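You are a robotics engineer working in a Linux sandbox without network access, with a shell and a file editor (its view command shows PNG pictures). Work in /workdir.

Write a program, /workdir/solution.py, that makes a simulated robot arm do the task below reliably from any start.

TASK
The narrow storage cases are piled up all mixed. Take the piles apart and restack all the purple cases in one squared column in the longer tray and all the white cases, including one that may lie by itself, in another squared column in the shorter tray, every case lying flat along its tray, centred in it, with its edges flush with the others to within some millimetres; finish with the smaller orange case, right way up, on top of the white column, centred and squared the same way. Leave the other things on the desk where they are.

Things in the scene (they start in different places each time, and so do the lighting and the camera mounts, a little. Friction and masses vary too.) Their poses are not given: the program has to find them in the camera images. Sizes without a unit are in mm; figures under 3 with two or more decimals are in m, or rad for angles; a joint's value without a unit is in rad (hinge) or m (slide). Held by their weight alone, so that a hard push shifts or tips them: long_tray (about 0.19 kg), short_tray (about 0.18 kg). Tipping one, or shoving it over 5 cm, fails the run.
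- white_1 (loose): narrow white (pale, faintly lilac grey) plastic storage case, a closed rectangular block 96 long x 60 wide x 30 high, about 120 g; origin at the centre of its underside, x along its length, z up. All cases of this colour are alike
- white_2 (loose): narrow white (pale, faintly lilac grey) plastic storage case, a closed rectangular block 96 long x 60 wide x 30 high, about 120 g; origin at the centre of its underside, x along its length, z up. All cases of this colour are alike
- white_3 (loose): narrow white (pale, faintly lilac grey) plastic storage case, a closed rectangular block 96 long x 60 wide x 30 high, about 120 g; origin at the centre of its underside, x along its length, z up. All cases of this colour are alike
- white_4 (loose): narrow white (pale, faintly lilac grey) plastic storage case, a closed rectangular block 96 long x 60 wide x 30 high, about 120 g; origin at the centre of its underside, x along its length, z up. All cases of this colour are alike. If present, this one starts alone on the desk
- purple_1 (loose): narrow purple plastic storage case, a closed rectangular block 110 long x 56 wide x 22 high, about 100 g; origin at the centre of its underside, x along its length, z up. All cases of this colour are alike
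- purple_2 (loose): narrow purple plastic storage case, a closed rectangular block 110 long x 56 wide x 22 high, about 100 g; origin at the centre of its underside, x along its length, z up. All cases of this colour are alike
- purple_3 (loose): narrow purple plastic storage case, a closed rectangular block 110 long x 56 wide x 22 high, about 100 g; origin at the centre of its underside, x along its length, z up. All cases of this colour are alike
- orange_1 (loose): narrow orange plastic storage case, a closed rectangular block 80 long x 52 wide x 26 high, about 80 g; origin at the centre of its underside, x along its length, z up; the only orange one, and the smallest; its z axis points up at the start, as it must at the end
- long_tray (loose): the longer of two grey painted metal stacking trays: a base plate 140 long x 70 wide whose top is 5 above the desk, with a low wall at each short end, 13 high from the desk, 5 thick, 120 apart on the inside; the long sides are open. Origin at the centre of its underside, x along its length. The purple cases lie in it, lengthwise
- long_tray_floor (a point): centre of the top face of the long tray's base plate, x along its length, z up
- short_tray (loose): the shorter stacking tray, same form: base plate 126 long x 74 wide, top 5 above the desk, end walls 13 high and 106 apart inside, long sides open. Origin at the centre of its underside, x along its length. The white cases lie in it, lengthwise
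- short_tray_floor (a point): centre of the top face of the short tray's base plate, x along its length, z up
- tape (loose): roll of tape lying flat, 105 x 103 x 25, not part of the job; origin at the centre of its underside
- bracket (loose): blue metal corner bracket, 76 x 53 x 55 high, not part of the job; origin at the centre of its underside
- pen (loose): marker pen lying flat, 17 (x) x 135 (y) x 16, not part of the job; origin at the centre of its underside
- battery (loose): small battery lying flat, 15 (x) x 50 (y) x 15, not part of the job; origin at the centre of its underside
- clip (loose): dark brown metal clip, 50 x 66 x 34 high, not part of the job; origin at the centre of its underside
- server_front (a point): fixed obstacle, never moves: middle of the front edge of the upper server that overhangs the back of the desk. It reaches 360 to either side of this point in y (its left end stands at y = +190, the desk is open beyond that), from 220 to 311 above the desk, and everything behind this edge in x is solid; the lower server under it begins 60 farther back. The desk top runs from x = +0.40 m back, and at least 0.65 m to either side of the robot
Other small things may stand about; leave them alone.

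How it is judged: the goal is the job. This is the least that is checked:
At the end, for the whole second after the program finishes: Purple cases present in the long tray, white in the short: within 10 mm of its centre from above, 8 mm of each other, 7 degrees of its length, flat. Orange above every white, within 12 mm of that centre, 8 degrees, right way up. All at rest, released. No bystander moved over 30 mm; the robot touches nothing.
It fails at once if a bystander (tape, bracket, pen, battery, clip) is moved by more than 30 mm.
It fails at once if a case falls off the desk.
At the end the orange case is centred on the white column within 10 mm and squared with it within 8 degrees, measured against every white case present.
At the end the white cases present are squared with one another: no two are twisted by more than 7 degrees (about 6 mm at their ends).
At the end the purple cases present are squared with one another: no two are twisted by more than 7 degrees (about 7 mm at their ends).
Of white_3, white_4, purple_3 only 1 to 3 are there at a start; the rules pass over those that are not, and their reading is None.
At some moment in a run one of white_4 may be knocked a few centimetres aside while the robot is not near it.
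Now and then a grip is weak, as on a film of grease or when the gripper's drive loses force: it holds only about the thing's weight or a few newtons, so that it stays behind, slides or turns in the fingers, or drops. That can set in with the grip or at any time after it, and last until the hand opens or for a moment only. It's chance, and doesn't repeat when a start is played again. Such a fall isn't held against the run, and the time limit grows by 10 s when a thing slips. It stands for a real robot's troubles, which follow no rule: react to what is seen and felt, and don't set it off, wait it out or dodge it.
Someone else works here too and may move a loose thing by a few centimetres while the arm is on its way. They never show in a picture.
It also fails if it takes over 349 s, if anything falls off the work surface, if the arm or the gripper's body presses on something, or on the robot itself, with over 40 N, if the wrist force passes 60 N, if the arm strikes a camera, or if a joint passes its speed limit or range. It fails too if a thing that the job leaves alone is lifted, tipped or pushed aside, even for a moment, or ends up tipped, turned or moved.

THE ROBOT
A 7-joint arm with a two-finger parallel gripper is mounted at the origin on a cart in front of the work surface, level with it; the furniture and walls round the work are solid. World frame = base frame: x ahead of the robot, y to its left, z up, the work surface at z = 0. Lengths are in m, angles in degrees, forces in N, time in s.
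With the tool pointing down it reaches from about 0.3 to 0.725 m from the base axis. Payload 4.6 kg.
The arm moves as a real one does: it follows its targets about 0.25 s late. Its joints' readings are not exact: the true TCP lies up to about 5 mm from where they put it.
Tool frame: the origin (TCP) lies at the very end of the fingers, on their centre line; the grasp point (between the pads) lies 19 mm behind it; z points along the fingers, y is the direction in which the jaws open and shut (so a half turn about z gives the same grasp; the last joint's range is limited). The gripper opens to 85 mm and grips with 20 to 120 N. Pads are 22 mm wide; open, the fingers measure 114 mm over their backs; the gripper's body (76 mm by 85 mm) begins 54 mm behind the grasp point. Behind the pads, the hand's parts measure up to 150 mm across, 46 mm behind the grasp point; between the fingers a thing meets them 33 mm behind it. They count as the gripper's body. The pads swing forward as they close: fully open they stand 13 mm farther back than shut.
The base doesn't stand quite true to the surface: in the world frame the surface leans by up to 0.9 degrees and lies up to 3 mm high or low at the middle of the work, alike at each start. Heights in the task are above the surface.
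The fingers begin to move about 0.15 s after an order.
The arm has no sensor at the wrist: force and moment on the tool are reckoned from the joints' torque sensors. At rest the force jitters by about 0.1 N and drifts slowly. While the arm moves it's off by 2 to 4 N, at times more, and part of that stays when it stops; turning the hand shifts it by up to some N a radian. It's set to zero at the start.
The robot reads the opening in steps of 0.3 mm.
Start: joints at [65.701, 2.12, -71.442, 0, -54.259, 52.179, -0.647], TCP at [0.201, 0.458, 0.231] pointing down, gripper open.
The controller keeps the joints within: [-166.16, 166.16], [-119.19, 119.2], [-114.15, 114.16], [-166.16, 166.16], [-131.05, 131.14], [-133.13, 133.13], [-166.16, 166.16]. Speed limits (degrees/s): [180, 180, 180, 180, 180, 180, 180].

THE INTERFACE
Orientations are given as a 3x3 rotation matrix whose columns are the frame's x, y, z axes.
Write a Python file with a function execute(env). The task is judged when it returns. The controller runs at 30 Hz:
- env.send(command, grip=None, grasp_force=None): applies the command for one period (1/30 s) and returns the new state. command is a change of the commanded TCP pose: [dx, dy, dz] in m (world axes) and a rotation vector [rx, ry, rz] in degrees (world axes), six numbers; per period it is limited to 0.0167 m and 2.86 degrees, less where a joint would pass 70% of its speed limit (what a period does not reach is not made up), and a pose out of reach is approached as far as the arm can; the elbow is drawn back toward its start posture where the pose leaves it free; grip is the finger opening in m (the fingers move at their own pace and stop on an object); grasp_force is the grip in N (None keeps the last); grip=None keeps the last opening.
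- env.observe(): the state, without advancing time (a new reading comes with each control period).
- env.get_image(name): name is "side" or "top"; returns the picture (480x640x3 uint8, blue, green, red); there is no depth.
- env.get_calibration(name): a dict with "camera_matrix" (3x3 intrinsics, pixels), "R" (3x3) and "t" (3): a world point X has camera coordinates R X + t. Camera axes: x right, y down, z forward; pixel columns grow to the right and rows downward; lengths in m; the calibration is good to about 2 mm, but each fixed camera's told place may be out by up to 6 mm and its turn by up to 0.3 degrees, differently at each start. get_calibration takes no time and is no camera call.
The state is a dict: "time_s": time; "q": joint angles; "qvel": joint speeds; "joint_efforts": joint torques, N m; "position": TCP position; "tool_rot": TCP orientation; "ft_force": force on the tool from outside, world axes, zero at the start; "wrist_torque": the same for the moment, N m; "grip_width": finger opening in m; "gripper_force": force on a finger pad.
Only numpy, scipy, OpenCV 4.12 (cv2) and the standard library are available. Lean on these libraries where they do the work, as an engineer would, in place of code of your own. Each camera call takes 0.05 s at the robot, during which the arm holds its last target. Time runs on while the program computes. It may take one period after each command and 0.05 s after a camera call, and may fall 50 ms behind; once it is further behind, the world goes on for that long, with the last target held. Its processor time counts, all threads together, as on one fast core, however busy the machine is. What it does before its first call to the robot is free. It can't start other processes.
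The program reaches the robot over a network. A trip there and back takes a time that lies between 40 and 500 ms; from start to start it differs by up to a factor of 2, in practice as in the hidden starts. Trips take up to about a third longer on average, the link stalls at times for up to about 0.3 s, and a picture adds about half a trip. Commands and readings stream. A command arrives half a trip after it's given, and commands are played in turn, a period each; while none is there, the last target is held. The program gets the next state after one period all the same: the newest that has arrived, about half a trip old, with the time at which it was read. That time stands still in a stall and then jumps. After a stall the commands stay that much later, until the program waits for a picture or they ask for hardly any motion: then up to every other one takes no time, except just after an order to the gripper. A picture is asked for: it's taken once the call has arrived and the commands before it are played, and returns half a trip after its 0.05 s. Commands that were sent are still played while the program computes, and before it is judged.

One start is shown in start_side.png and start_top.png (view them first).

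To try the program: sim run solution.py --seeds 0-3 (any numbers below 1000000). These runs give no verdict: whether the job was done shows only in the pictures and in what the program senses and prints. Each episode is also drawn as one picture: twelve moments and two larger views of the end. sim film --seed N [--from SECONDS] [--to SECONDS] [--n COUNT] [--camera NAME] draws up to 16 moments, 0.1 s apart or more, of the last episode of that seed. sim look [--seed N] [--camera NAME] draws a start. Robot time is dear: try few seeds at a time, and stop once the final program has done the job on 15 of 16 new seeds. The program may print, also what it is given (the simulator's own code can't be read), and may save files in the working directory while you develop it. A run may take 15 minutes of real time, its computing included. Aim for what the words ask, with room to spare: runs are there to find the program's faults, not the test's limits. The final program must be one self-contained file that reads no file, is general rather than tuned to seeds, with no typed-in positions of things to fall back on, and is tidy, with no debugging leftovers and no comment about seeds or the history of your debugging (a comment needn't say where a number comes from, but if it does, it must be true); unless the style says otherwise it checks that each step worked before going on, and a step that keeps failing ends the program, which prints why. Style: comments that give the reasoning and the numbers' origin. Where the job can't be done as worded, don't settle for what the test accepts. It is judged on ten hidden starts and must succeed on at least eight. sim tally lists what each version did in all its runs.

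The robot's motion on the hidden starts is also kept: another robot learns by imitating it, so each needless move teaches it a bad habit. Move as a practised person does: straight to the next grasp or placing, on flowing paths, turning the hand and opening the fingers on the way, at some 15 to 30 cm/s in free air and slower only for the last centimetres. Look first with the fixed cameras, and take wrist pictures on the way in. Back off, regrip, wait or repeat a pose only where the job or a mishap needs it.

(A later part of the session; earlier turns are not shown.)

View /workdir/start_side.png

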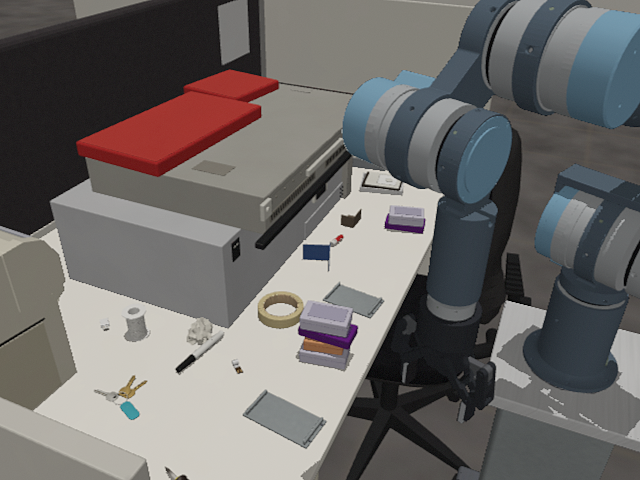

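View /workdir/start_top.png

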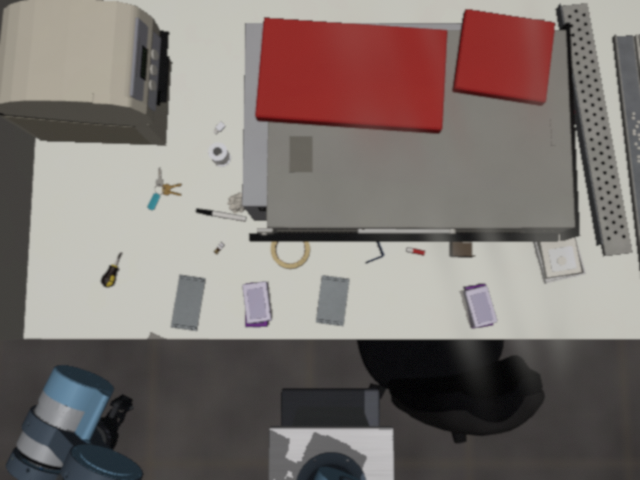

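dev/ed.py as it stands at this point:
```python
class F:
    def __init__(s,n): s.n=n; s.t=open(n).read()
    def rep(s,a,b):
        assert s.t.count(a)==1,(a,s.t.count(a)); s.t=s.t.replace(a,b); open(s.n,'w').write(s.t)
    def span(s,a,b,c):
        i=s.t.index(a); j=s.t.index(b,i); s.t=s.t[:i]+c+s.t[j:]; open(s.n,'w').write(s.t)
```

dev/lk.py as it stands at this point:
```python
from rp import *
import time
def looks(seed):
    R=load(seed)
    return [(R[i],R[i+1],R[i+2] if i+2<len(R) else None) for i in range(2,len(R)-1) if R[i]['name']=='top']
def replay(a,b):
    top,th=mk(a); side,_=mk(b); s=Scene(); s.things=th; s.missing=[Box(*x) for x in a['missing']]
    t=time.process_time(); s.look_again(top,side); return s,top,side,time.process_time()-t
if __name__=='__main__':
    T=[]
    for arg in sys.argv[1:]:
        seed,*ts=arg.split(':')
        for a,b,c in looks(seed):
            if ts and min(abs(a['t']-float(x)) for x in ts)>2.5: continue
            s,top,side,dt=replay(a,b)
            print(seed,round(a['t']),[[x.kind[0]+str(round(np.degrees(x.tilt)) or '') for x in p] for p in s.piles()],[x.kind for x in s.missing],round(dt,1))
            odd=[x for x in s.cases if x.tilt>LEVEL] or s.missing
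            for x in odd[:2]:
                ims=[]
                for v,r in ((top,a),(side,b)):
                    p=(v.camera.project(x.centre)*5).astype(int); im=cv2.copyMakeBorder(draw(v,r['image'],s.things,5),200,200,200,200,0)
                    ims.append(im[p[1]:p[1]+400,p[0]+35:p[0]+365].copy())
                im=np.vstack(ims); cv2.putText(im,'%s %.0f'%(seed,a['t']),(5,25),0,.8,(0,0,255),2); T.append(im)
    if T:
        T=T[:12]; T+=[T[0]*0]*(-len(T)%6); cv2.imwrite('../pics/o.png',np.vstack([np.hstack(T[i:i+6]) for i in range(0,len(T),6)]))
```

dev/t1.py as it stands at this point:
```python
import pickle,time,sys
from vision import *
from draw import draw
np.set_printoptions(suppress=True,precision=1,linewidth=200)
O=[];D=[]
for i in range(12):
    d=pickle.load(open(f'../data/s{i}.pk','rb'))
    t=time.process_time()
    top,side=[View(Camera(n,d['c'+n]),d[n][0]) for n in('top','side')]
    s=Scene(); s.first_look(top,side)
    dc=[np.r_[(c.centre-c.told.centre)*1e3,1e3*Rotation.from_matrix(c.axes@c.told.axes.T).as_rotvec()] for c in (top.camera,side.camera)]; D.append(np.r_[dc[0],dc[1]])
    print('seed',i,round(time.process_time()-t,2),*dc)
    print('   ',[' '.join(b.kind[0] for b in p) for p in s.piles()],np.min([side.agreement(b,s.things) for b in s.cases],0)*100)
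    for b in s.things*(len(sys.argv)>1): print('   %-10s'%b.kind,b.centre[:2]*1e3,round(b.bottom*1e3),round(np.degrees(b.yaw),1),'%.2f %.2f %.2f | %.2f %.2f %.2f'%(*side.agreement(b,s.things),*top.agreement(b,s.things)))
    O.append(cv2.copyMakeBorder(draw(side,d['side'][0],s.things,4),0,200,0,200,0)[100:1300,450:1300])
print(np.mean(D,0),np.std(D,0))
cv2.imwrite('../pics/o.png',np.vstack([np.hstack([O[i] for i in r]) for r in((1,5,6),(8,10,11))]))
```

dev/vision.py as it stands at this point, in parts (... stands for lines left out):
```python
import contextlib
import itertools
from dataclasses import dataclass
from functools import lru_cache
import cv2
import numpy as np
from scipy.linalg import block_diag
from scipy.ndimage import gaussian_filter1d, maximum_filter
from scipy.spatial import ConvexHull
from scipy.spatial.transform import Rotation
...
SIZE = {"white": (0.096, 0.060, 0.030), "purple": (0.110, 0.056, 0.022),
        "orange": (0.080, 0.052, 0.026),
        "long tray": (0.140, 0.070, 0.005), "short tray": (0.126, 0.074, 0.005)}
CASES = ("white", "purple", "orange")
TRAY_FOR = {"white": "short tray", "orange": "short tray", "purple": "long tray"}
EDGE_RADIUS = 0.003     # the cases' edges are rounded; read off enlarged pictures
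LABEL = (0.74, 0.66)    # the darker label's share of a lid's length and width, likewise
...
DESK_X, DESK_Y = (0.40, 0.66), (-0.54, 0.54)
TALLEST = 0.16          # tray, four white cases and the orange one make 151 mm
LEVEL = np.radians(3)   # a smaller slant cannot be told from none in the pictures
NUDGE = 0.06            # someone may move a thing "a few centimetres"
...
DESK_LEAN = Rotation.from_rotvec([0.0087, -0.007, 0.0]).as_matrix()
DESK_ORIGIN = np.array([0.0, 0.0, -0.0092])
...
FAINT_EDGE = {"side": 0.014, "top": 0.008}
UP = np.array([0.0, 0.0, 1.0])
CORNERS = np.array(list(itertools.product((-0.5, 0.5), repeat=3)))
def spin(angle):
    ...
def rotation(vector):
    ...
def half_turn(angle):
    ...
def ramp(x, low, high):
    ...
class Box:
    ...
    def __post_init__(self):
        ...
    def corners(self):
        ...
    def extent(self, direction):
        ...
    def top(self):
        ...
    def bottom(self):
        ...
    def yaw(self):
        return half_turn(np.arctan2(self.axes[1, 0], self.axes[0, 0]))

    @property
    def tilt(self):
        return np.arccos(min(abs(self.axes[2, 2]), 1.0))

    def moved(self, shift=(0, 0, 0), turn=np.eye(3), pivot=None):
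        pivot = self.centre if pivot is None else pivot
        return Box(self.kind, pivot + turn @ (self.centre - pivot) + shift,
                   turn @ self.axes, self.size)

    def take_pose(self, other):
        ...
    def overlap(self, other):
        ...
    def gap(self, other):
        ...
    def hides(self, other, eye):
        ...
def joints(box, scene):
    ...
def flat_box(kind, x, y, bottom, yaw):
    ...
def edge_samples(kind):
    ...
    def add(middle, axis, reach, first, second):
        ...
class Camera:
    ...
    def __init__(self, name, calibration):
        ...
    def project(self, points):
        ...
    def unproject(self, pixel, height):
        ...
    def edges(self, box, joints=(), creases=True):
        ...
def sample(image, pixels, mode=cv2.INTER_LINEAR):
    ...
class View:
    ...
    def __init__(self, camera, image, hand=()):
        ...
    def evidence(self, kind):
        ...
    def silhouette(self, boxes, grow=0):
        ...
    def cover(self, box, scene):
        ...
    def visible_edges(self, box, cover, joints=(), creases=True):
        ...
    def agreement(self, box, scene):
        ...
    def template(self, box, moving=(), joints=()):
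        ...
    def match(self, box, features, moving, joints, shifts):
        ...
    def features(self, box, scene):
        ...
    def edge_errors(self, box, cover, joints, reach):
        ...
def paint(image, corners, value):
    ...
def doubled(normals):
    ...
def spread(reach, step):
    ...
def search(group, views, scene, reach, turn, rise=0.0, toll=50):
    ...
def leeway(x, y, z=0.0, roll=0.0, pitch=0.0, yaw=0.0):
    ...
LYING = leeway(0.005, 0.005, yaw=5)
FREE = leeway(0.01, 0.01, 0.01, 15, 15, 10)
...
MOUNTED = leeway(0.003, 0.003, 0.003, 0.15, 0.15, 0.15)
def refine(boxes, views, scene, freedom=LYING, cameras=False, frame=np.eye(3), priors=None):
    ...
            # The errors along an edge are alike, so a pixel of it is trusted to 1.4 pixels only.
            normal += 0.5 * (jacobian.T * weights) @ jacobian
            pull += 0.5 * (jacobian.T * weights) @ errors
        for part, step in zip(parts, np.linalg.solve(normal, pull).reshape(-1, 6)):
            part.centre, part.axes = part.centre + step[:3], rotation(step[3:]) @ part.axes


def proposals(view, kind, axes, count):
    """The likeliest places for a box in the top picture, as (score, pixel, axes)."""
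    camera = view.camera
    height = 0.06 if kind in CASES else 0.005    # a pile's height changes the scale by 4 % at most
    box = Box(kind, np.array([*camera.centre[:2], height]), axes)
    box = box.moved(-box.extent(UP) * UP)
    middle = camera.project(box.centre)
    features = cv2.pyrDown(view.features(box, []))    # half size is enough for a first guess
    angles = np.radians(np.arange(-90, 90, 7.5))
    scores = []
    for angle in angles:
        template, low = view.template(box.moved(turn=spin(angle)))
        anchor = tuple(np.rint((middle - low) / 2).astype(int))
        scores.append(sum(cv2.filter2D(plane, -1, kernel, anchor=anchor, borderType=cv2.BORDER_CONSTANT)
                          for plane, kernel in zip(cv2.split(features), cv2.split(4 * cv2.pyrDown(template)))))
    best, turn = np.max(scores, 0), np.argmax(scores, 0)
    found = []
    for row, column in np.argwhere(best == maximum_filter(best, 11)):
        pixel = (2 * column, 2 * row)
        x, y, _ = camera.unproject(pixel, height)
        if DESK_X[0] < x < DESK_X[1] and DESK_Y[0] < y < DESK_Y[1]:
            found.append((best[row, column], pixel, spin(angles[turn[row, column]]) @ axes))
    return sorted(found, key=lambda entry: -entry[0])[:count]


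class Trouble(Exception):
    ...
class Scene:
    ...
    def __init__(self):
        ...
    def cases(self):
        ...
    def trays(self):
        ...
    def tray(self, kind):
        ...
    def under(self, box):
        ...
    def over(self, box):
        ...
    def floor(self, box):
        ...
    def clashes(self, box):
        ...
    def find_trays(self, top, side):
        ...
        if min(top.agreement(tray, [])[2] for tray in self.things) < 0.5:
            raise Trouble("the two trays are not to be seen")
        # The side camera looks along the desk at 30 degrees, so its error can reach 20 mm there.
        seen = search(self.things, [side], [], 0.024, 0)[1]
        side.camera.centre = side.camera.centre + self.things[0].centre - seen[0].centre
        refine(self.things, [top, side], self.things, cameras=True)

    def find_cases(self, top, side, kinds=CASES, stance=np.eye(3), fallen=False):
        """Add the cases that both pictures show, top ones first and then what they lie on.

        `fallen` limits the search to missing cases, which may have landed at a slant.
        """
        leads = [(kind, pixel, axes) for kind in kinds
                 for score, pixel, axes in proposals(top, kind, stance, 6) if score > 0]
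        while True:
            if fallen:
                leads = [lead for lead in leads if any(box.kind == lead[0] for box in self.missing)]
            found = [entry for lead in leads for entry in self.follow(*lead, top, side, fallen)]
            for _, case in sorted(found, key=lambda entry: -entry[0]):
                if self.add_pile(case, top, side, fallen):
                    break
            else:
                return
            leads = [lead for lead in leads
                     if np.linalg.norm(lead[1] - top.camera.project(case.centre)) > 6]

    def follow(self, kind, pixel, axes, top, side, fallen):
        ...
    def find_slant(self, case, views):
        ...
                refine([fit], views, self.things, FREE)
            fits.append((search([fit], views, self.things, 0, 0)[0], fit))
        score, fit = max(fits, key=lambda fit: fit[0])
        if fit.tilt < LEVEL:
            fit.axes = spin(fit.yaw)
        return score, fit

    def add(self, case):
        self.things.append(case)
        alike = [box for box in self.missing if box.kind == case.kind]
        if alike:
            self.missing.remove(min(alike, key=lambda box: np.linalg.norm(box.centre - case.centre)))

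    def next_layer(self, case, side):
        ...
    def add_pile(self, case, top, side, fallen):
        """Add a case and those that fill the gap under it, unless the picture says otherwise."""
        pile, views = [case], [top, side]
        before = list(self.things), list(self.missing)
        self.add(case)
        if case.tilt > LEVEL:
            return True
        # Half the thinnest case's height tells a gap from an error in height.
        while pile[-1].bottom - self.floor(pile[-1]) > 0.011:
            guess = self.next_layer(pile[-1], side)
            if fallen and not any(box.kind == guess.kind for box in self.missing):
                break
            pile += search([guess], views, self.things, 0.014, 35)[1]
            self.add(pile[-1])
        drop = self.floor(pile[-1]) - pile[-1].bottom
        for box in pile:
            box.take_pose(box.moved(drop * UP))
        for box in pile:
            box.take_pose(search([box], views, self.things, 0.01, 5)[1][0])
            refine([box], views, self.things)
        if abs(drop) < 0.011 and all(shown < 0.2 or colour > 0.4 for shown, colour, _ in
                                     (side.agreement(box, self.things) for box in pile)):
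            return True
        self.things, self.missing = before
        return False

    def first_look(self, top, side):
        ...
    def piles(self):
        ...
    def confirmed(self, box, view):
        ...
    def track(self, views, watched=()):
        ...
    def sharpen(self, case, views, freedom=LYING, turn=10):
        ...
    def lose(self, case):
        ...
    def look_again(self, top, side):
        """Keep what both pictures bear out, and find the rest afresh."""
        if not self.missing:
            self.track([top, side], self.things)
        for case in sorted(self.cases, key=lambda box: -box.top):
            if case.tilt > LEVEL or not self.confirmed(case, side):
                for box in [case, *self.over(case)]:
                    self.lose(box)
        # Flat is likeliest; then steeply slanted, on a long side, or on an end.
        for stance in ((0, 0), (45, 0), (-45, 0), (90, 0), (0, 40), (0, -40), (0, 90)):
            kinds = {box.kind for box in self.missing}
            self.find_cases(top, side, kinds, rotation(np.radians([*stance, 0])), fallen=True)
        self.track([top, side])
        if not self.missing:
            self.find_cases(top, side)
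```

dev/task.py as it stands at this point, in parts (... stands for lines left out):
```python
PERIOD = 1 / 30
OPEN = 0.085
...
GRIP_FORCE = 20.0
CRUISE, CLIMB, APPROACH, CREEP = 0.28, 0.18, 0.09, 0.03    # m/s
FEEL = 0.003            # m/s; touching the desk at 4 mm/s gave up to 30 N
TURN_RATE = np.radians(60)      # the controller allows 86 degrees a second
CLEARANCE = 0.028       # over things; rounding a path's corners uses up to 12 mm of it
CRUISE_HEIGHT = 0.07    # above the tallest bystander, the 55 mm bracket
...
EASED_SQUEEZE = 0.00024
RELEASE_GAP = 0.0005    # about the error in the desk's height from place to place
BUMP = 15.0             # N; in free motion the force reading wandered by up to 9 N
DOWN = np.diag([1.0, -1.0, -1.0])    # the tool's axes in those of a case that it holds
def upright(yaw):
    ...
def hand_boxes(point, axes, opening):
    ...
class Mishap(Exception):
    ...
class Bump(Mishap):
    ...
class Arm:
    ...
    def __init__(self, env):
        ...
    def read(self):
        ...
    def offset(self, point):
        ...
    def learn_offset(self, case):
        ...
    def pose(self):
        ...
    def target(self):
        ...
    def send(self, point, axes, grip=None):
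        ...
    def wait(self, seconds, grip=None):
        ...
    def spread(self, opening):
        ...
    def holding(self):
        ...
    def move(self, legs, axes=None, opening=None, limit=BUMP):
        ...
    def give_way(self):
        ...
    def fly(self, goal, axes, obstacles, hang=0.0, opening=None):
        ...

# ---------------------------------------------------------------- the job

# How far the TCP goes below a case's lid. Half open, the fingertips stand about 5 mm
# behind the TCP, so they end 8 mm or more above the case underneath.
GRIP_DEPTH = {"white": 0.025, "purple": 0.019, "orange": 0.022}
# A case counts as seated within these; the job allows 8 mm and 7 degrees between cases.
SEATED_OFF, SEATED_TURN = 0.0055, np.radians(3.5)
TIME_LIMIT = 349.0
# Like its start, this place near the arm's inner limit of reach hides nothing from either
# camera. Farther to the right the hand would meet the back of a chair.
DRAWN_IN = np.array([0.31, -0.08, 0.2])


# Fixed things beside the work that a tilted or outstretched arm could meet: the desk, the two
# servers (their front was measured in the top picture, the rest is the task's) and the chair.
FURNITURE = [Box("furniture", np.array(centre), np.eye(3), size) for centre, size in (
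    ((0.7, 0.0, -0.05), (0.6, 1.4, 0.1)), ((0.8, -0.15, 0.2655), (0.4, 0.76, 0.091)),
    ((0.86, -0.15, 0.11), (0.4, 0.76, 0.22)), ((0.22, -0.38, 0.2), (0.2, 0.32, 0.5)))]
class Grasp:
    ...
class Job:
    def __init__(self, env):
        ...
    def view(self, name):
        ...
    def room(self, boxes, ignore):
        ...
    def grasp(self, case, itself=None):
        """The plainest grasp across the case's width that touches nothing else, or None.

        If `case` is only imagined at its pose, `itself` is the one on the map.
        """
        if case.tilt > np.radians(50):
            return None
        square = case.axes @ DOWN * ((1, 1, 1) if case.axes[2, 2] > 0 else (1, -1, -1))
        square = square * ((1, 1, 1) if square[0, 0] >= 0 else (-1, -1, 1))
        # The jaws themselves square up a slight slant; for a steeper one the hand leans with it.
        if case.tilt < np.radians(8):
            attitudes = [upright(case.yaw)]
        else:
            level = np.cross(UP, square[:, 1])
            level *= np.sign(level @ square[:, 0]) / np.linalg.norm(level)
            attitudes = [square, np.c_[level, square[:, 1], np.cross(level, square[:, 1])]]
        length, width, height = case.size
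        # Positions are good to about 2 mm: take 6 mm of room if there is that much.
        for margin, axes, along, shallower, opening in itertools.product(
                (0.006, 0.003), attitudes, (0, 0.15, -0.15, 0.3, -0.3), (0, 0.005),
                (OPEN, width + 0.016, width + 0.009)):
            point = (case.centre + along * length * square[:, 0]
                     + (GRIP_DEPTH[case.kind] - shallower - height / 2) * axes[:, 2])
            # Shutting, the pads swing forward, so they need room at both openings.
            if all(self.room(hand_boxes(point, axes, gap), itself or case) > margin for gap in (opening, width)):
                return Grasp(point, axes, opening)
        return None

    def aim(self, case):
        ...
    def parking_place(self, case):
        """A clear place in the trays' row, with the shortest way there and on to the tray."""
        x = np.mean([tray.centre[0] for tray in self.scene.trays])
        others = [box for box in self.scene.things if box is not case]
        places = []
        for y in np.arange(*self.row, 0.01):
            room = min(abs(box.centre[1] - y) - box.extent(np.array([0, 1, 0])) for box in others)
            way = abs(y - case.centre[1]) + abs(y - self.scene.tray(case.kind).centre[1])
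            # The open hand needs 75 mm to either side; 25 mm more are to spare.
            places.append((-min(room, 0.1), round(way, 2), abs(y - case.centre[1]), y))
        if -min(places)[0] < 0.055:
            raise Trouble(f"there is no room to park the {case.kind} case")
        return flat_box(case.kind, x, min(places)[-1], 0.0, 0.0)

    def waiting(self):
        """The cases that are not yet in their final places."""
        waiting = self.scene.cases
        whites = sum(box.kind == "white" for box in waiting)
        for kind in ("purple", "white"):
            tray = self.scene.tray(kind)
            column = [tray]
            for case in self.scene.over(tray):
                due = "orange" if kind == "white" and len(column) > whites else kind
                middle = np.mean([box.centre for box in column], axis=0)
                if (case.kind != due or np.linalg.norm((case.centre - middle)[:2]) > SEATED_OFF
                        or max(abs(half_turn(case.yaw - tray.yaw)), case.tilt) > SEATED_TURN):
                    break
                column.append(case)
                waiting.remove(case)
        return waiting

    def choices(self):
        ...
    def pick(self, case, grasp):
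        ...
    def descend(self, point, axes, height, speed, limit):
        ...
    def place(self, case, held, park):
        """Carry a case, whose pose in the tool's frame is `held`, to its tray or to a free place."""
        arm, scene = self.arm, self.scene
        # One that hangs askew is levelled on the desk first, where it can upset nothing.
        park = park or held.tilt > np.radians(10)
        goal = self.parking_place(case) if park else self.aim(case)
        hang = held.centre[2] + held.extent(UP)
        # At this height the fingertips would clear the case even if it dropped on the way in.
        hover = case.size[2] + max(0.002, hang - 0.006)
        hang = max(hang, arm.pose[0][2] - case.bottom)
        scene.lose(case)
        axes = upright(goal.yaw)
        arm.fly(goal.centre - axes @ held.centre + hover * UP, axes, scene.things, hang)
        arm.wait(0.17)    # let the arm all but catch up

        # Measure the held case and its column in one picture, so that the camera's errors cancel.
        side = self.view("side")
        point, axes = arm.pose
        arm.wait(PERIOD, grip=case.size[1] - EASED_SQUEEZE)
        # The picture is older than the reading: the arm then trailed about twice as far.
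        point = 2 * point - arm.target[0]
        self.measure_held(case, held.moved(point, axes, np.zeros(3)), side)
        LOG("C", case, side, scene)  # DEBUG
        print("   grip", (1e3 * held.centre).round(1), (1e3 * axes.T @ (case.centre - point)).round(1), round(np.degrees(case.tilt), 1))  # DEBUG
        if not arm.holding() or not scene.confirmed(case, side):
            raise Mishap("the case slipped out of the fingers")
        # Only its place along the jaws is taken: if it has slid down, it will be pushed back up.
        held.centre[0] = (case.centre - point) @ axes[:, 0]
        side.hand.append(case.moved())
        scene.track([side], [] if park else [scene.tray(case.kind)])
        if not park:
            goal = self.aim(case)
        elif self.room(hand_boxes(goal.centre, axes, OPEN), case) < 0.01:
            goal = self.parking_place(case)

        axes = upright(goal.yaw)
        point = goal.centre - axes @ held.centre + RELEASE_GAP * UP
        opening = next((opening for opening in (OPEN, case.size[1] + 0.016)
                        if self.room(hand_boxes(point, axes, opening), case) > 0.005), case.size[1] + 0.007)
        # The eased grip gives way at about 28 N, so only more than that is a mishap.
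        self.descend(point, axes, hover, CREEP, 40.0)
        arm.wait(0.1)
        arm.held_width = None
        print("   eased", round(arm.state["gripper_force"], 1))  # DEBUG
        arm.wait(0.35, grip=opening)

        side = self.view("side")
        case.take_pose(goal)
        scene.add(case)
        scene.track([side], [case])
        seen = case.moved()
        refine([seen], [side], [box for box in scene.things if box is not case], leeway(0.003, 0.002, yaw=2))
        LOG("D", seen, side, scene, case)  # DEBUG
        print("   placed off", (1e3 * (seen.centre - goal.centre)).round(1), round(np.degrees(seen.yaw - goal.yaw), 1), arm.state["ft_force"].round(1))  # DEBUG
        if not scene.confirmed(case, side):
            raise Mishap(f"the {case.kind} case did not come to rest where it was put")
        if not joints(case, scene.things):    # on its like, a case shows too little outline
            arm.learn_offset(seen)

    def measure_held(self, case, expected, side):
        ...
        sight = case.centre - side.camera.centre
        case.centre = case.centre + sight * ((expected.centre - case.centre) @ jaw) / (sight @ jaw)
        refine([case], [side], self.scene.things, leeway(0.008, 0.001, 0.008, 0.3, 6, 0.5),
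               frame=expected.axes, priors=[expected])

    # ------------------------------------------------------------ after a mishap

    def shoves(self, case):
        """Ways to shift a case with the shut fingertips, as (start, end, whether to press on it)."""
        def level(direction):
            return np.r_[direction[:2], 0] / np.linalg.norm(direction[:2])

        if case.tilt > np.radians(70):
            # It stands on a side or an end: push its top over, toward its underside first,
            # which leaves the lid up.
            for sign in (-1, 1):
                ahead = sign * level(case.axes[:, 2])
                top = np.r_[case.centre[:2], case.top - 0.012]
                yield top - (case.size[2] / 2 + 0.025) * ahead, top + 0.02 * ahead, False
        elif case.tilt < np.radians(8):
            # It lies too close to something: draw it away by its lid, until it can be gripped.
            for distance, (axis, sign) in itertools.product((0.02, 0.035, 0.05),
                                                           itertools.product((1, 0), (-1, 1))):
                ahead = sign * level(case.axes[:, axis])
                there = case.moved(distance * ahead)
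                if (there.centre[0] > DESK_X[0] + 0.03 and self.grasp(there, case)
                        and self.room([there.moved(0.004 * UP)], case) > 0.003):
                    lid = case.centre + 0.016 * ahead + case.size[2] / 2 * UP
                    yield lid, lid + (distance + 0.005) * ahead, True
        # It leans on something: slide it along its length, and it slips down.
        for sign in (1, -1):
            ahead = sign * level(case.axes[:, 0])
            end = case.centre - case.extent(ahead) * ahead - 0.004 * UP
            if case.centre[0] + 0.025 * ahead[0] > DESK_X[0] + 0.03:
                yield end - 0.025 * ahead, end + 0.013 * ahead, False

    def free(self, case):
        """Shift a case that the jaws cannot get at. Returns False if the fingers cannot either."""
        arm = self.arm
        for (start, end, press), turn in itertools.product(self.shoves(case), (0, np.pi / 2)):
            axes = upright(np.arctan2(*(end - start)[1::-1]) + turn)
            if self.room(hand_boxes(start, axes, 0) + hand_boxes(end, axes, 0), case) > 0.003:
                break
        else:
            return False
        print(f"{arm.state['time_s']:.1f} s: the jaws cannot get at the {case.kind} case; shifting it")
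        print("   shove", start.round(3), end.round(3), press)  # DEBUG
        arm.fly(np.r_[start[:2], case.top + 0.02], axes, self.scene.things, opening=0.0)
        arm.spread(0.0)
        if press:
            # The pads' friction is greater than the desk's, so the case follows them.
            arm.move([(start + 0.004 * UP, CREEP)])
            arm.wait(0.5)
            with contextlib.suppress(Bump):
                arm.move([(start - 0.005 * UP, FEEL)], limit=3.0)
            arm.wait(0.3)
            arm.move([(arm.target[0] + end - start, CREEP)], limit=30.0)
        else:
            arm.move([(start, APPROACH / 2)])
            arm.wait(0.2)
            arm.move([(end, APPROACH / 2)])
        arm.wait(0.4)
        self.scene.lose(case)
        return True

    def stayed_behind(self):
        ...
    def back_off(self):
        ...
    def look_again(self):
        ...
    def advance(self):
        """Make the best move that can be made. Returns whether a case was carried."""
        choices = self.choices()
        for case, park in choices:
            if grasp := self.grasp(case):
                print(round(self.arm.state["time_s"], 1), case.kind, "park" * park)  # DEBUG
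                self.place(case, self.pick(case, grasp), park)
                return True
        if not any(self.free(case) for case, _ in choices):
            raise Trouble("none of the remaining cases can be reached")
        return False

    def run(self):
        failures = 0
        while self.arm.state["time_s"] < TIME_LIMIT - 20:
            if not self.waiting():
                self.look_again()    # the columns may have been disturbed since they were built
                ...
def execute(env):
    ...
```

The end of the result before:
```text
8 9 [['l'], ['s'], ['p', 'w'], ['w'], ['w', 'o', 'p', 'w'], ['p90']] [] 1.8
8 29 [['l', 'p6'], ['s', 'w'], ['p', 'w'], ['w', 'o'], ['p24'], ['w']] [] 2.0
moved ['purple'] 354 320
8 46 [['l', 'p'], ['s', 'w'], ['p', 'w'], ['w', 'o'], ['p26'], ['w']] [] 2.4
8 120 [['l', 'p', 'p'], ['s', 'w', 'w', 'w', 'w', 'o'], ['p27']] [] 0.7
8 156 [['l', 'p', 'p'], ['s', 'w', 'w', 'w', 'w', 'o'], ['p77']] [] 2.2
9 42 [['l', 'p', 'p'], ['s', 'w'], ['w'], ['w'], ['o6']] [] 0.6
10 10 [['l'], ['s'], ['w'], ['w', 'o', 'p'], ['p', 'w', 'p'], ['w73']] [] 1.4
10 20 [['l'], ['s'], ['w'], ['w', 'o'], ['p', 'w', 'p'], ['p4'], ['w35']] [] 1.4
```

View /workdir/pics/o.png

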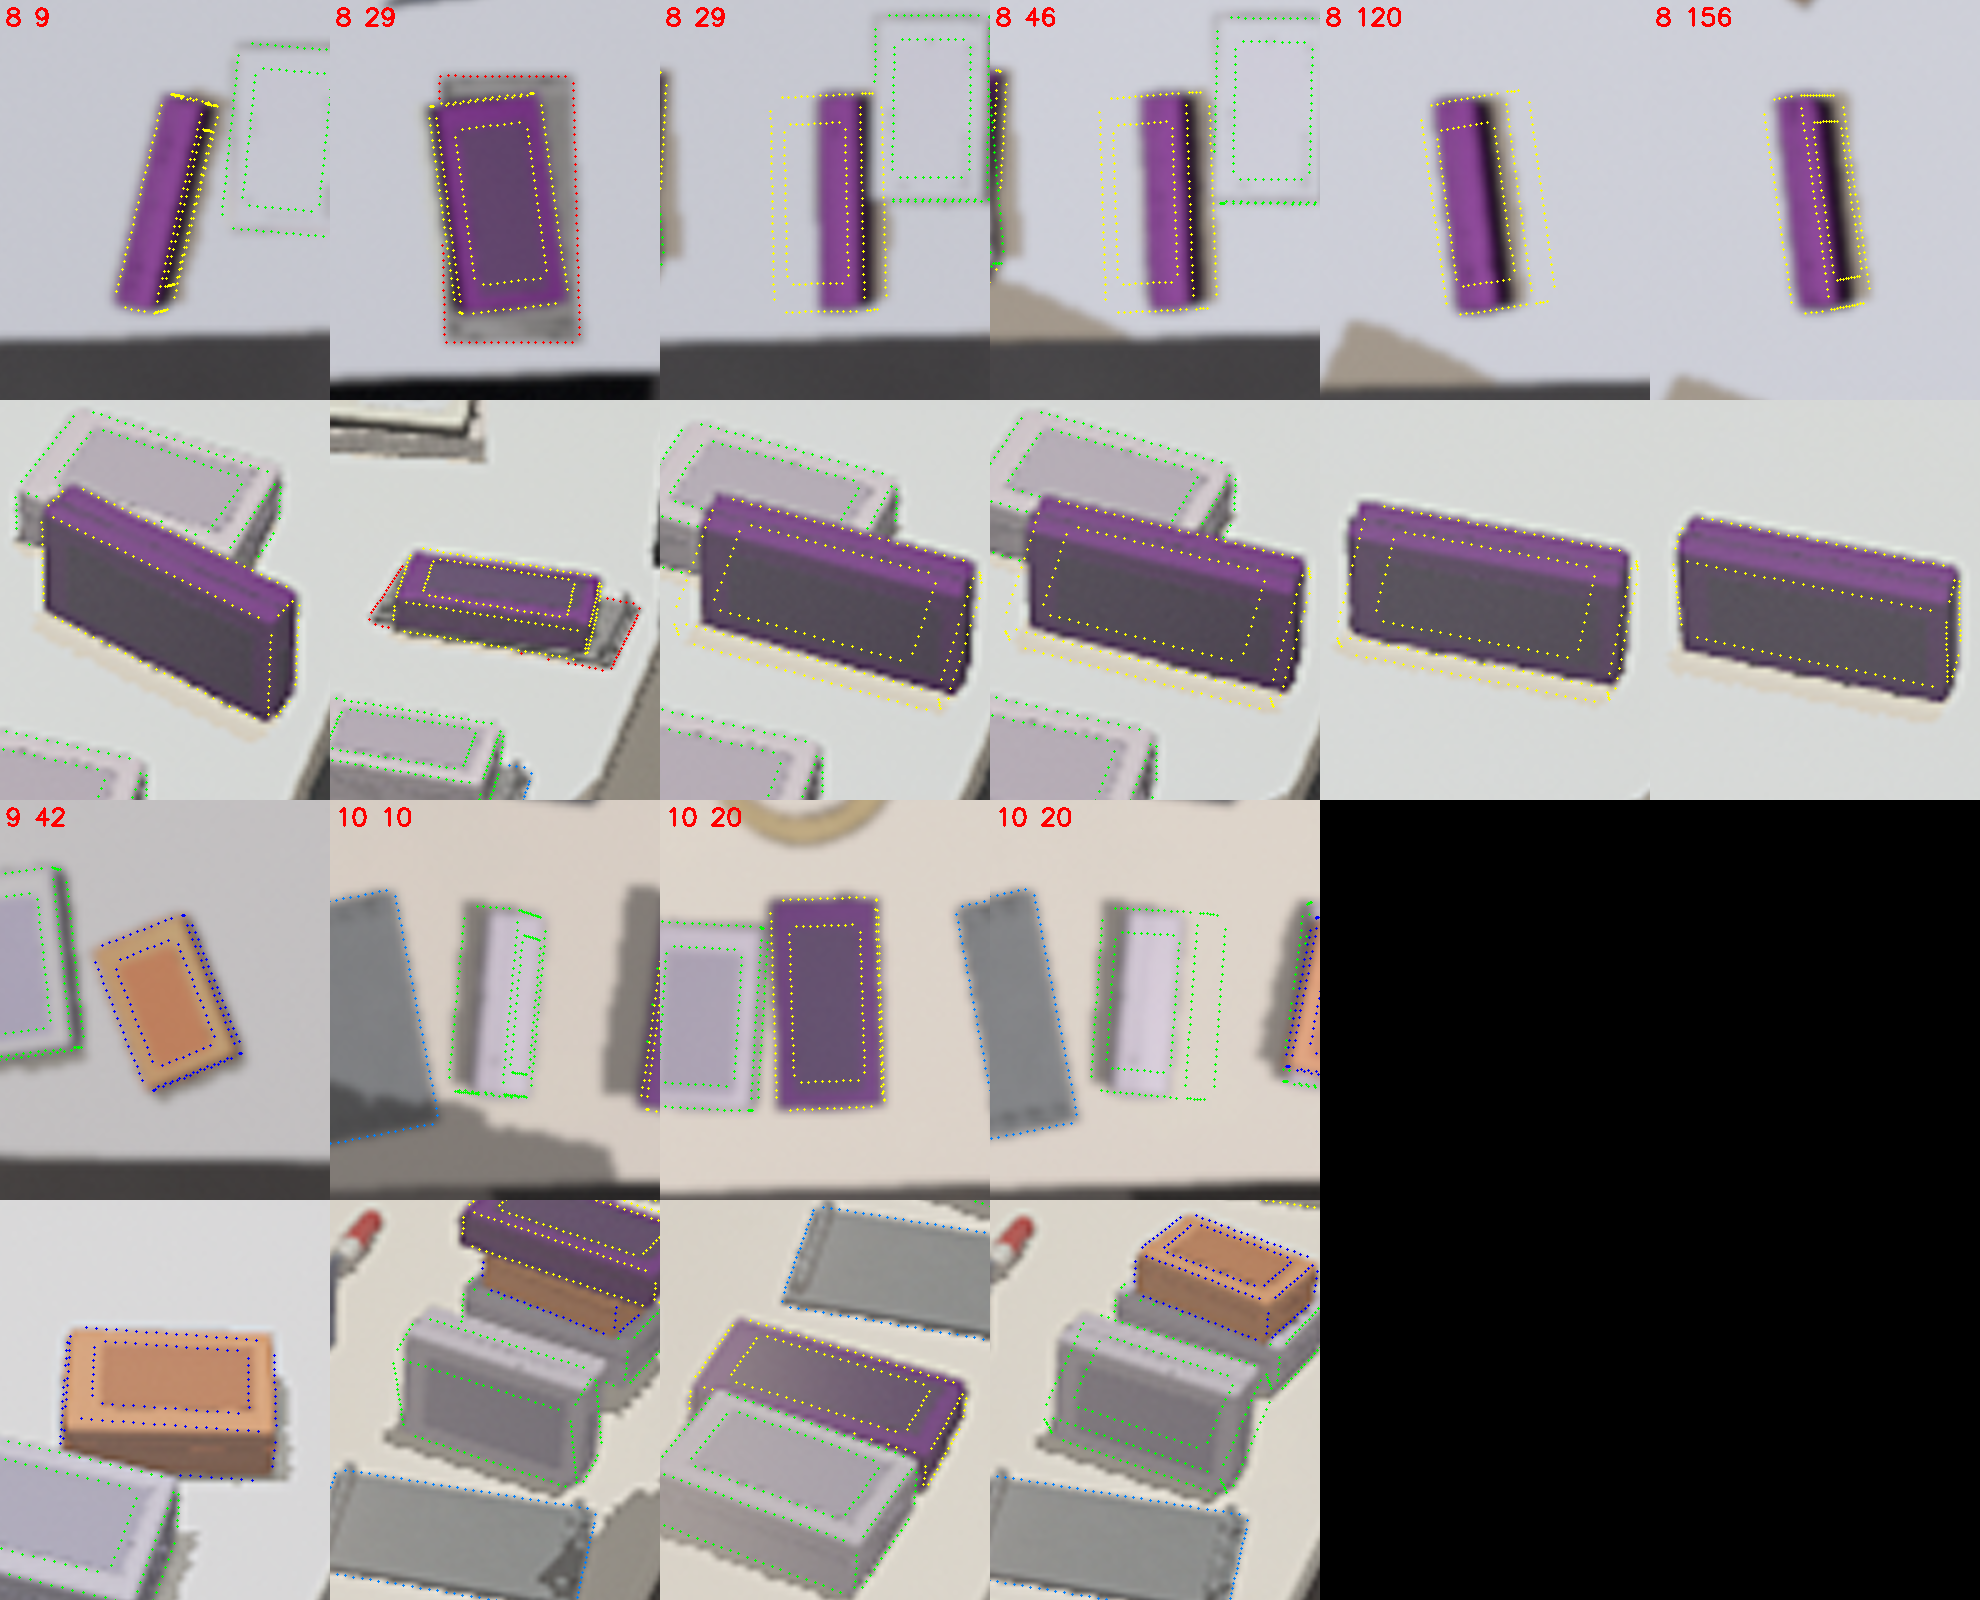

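```bash
cd /workdir/dev; python3 - <<'E'
from ed import F
v=F('vision.py'); t=F('task.py')
v.span("    def find_cases(","    def add(self",'''    def find_cases(self, top, side, fallen=False):
        """Add the cases that both pictures show, top ones first and then what they lie on.

        `fallen` limits the search to missing cases, which may have landed in any stance.
        """
        kinds = {box.kind for box in self.missing} if fallen else CASES
        leads = [(kind, pixel, axes) for kind in kinds for stance in (STANCES if fallen else STANCES[:1])
                 for score, pixel, axes in proposals(top, kind, stance, 6) if score > 0]
        while leads:
            found = sorted((fit for lead in leads for fit in self.follow(*lead, top, side)),
                           key=lambda fit: -fit[0])
            if fallen:
                found = sorted((fit for _, case in found[:4] for fit in self.settle(case, [top, side])),
                               key=lambda fit: -fit[0])
            for _, case in found:
                _, colour, edges = side.agreement(case, self.things)
                if (colour > 0.45 and edges > 0.6 and top.agreement(case, self.things)[2] > 0.2
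                        and case.bottom > -0.008 and not self.clashes(case)
                        and self.add_pile(case, top, side, fallen)):
                    break
            else:
                return
            leads = [lead for lead in leads
                     if np.linalg.norm(lead[1] - top.camera.project(case.centre)) > 6
                     and (not fallen or any(box.kind == lead[0] for box in self.missing))]

    def follow(self, kind, pixel, axes, top, side):
        """Climb the top camera's sight line; yield (score, case) where the side one sees its colour."""
        unexplained = side.colour[kind] * (1 - side.silhouette(
            [box for box in self.things if box.kind == kind], grow=1))
        for height in np.arange(0.02, TALLEST, 0.025):
            guess = Box(kind, top.camera.unproject(pixel, height), axes)
            if not sample(unexplained, side.camera.project(
                    (guess.centre + 0.6 * (guess.corners - guess.centre))[None])).any():
                continue
            area = side.silhouette([guess]) > side.cover(guess, self.things)
            if area.any() and side.colour[kind][area].mean() > 0.35 and unexplained[area].mean() > 0.12:
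                score, (case,), _ = search([guess], [top, side], self.things, 0.008, 5, rise=0.014)
                yield score, case

    def settle(self, case, views):
        """Yield (score, case) for the ways in which a case found about here could be at rest."""
        # On one of its faces. That is much the commoner way, so it gets a head start.
        k = np.argmax(abs(case.axes[2]))
        normal = case.axes[:, k] * np.sign(case.axes[2, k])
        fit = case.moved(turn=Rotation.align_vectors(UP, normal)[0].as_matrix())
        fit = search([fit], views, self.things, 0.008, 5, rise=0.008)[1][0]
        if abs(fit.bottom - self.floor(fit)) < 0.011:
            fit = fit.moved((self.floor(fit) - fit.bottom) * UP)
        refine([fit], views, self.things)
        yield search([fit], views, self.things, 0, 0)[0] + 20, fit
        # At a slant, for which it must have something to lean on.
        for roll in (0, 20, -20):
            fit = case.moved(turn=rotation(case.axes[:, 0] * np.radians(roll)))
            fit = search([fit], views, self.things, 0.006, 5, rise=0.006)[1][0]
            for _ in range(2):
                refine([fit], views, self.things, FREE)
            if fit.slant > LEVEL and -0.008 < min(fit.gap(box) for box in self.things) < 0.004:
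                yield search([fit], views, self.things, 0, 0)[0], fit

''')
v.rep('''    def moved(self, shift''','''    @property
    def slant(self):
        """How far the box is from standing on any one of its faces."""
        return np.arccos(min(abs(self.axes[2]).max(), 1.0))

    def moved(self, shift''')
v.rep("        if case.tilt > LEVEL:\n            return True","        if case.slant > LEVEL:\n            return True")
v.span("        # Flat is likeliest","        self.track([top, side])\n        if not","        self.find_cases(top, side, fallen=True)\n")
v.rep("if case.tilt > LEVEL or not self.confirmed","if case.slant > LEVEL or not self.confirmed")
v.rep('''def proposals(''','''# Flat, leaning or lying on either long side, leaning lengthwise, and on end.
STANCES = [rotation(np.radians([roll, pitch, 0])) for roll, pitch in
           ((0, 0), (45, 0), (-45, 0), (90, 0), (-90, 0), (0, 30), (0, -30), (0, 90))]


def proposals(''')
t.span("        if -min(places)[0] < 0.055","    def waiting",'''        # With the jaws only just wider than the case, the fingers need 50 mm.
        return flat_box(case.kind, x, min(places)[-1], 0.0, 0.0) if -min(places)[0] > 0.055 else None

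''')
t.rep('''"""A clear place in the trays' row, with the shortest way there and on to the tray."""''','''"""The clear place in the trays' row with the shortest way there and on, or None."""''')
t.rep('''        park = park or held.tilt > np.radians(10)
''','''        park = park or held.tilt > np.radians(10) and self.parking_place(case)
''')
t.rep("            goal = self.parking_place(case)\n","            goal = self.parking_place(case) or goal\n")
t.span("        choices = self.choices()","    def run(",'''        choices = self.choices()
        for case, park in choices:
            if (grasp := self.grasp(case)) and (not park or self.parking_place(case)):
                print(round(self.arm.state["time_s"], 1), case.kind, "park" * park)  # DEBUG
                self.place(case, self.pick(case, grasp), park)
                return True
            # A case on edge must be tipped over anyway, but one that is hemmed in may come
            # free by itself as its neighbours are taken.
            if case.tilt > ON_EDGE and self.free(case, tidily=True):
                return False
        if not any(self.free(case) for case, _ in choices if not self.grasp(case)):
            raise Trouble("none of the remaining cases can be reached, or there is no room to park one")
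        return False

''')
t.rep("SEATED_OFF, SEATED_TURN = 0.0055, np.radians(3.5)\n","""SEATED_OFF, SEATED_TURN = 0.0055, np.radians(3.5)
# The jaws themselves square up a slight slant. The hand leans with a steeper one, as far as
# its linkage stays off the desk; beyond that a case counts as standing on edge.
SLIGHT, ON_EDGE = np.radians(8), np.radians(50)
""")
t.rep("if case.tilt > np.radians(50):","if case.tilt > ON_EDGE:")
t.rep("""        # The jaws themselves square up a slight slant; for a steeper one the hand leans with it.
        if case.tilt < np.radians(8):""","        if case.tilt < SLIGHT:")
t.span("    def shoves(","        elif case.tilt < np.radians(8)",'''    def shoves(self, case, tidily):
        """Ways to shift a case with the shut fingertips, as (start, end, whether to press on it).

        `tidily` allows only tipping it over on to clear desk.
        """
        def level(direction):
            return np.r_[direction[:2], 0] / np.linalg.norm(direction[:2])

        if case.tilt > np.radians(70):
            # Push its top over. Toward its underside leaves the lid up, as the orange one needs.
            for clear, sign in itertools.product((True, False), (-1,) if case.kind == "orange" else (-1, 1)):
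                ahead = sign * level(case.axes[:, 2])
                landing = case.moved((case.extent(UP) + case.size[2] / 2) * ahead, rotation(np.cross(UP, ahead) * np.pi / 2))
                if self.room([landing], case) > 0 if clear else not tidily:
                    top = np.r_[case.centre[:2], case.top - 0.012]
                    yield top - (case.size[2] / 2 + 0.025) * ahead, top + 0.02 * ahead, False
''')
t.rep("        elif case.tilt < np.radians(8):","        if tidily:\n            return\n        if case.tilt < SLIGHT:")
t.rep("def free(self, case):","def free(self, case, tidily=False):")
t.rep("self.shoves(case), (0","self.shoves(case, tidily), (0")
E
python3 lk.py 8 9 10; OMP_NUM_THREADS=1 python3 t1.py | grep -v seed >t1.out; cat t1.out;  python3 lk.py 8:9:28:46:118:156 9:42 10 >/dev/null
```

View /workdir/pics/o.png

```text
8 9 [['l'], ['s'], ['p', 'w'], ['w'], ['w', 'o', 'p', 'w'], ['p90']] [] 1.6
8 29 [['l', 'p'], ['s', 'w'], ['p', 'w'], ['w', 'o'], ['p90'], ['w']] [] 3.7
moved ['purple'] 354 320
8 46 [['l', 'p'], ['s', 'w'], ['p', 'w'], ['w', 'o'], ['p90'], ['w']] [] 4.0
moved ['purple'] 399 364
8 66 [['l', 'p'], ['s', 'w', 'w'], ['p'], ['w', 'o'], ['w'], ['p90']] [] 2.4
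8 120 [['l', 'p', 'p'], ['s', 'w', 'w', 'w', 'w', 'o'], ['p90']] [] 1.6
8 128 [['l', 'p', 'p'], ['s', 'w', 'w', 'w', 'w', 'o'], ['p90']] [] 1.6
moved ['purple'] 294 259
8 137 [['l', 'p', 'p'], ['s', 'w', 'w', 'w', 'w', 'o'], ['p90']] [] 2.7
moved ['purple'] 314 273
8 147 [['l', 'p', 'p'], ['s', 'w', 'w', 'w', 'w', 'o'], ['p90']] [] 2.8
8 156 [['l', 'p', 'p'], ['s', 'w', 'w', 'w', 'w', 'o'], ['p90']] [] 2.8
8 167 [['l', 'p', 'p'], ['s', 'w', 'w', 'w', 'w', 'o'], ['p']] [] 1.6
8 180 [['l', 'p', 'p', 'p'], ['s', 'w', 'w', 'w', 'w', 'o']] [] 1.6
9 42 [['l', 'p', 'p'], ['s', 'w'], ['w'], ['w'], ['o']] [] 1.3
9 51 [['l', 'p', 'p'], ['s', 'w'], ['w'], ['w'], ['o']] [] 1.3
9 82 [['l', 'p', 'p'], ['s', 'w', 'w', 'w', 'o']] [] 1.2
10 10 [['l'], ['s'], ['w'], ['w', 'o', 'p'], ['p', 'w', 'p'], ['w90']] [] 1.6
10 20 [['l'], ['s'], ['w'], ['w', 'o'], ['p', 'w', 'p'], ['p'], ['w90']] [] 3.1
    ['l', 's', 'w', 'w o p', 'p w'] [35.4 78.2 87.6]
    ['l', 's', 'w o p w', 'p w p', 'w'] [28.4 73.2 90.8]
    ['l', 's', 'w', 'w o p', 'p w'] [25.7 76.5 90.4]
    ['l', 's', 'w o p', 'p w p'] [31.3 72.6 53.6]
    ['l', 's', 'w o p w', 'p w p', 'w'] [28.9 74.6 87.6]
    ['l', 's', 'w o p w', 'p w p', 'w'] [27.3 68.  82.8]
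    ['l', 's', 'p w p', 'w o p w', 'w'] [29.4 76.4 89.4]
    ['l', 's', 'w o p', 'p w p'] [21.  53.2 78. ]
    ['l', 's', 'p w p', 'w', 'w o p w'] [25.  74.7 83.5]
    ['l', 's', 'w o p', 'p w', 'w'] [25.3 75.1 90.4]
    ['l', 's', 'w', 'w o p w', 'p w p'] [21.3 61.1 76. ]
    ['l', 's', 'w', 'w o p w', 'p w p'] [23.1 66.2 80. ]
[ 0.3 -0.4  0.7 -0.5 -0.3  0.5 -0.6  1.   1.2 -0.   0.4 -0.7] [0.7 0.5 2.  0.9 0.9 1.5 1.7 1.7 2.4 2.  1.5 1.5]
```

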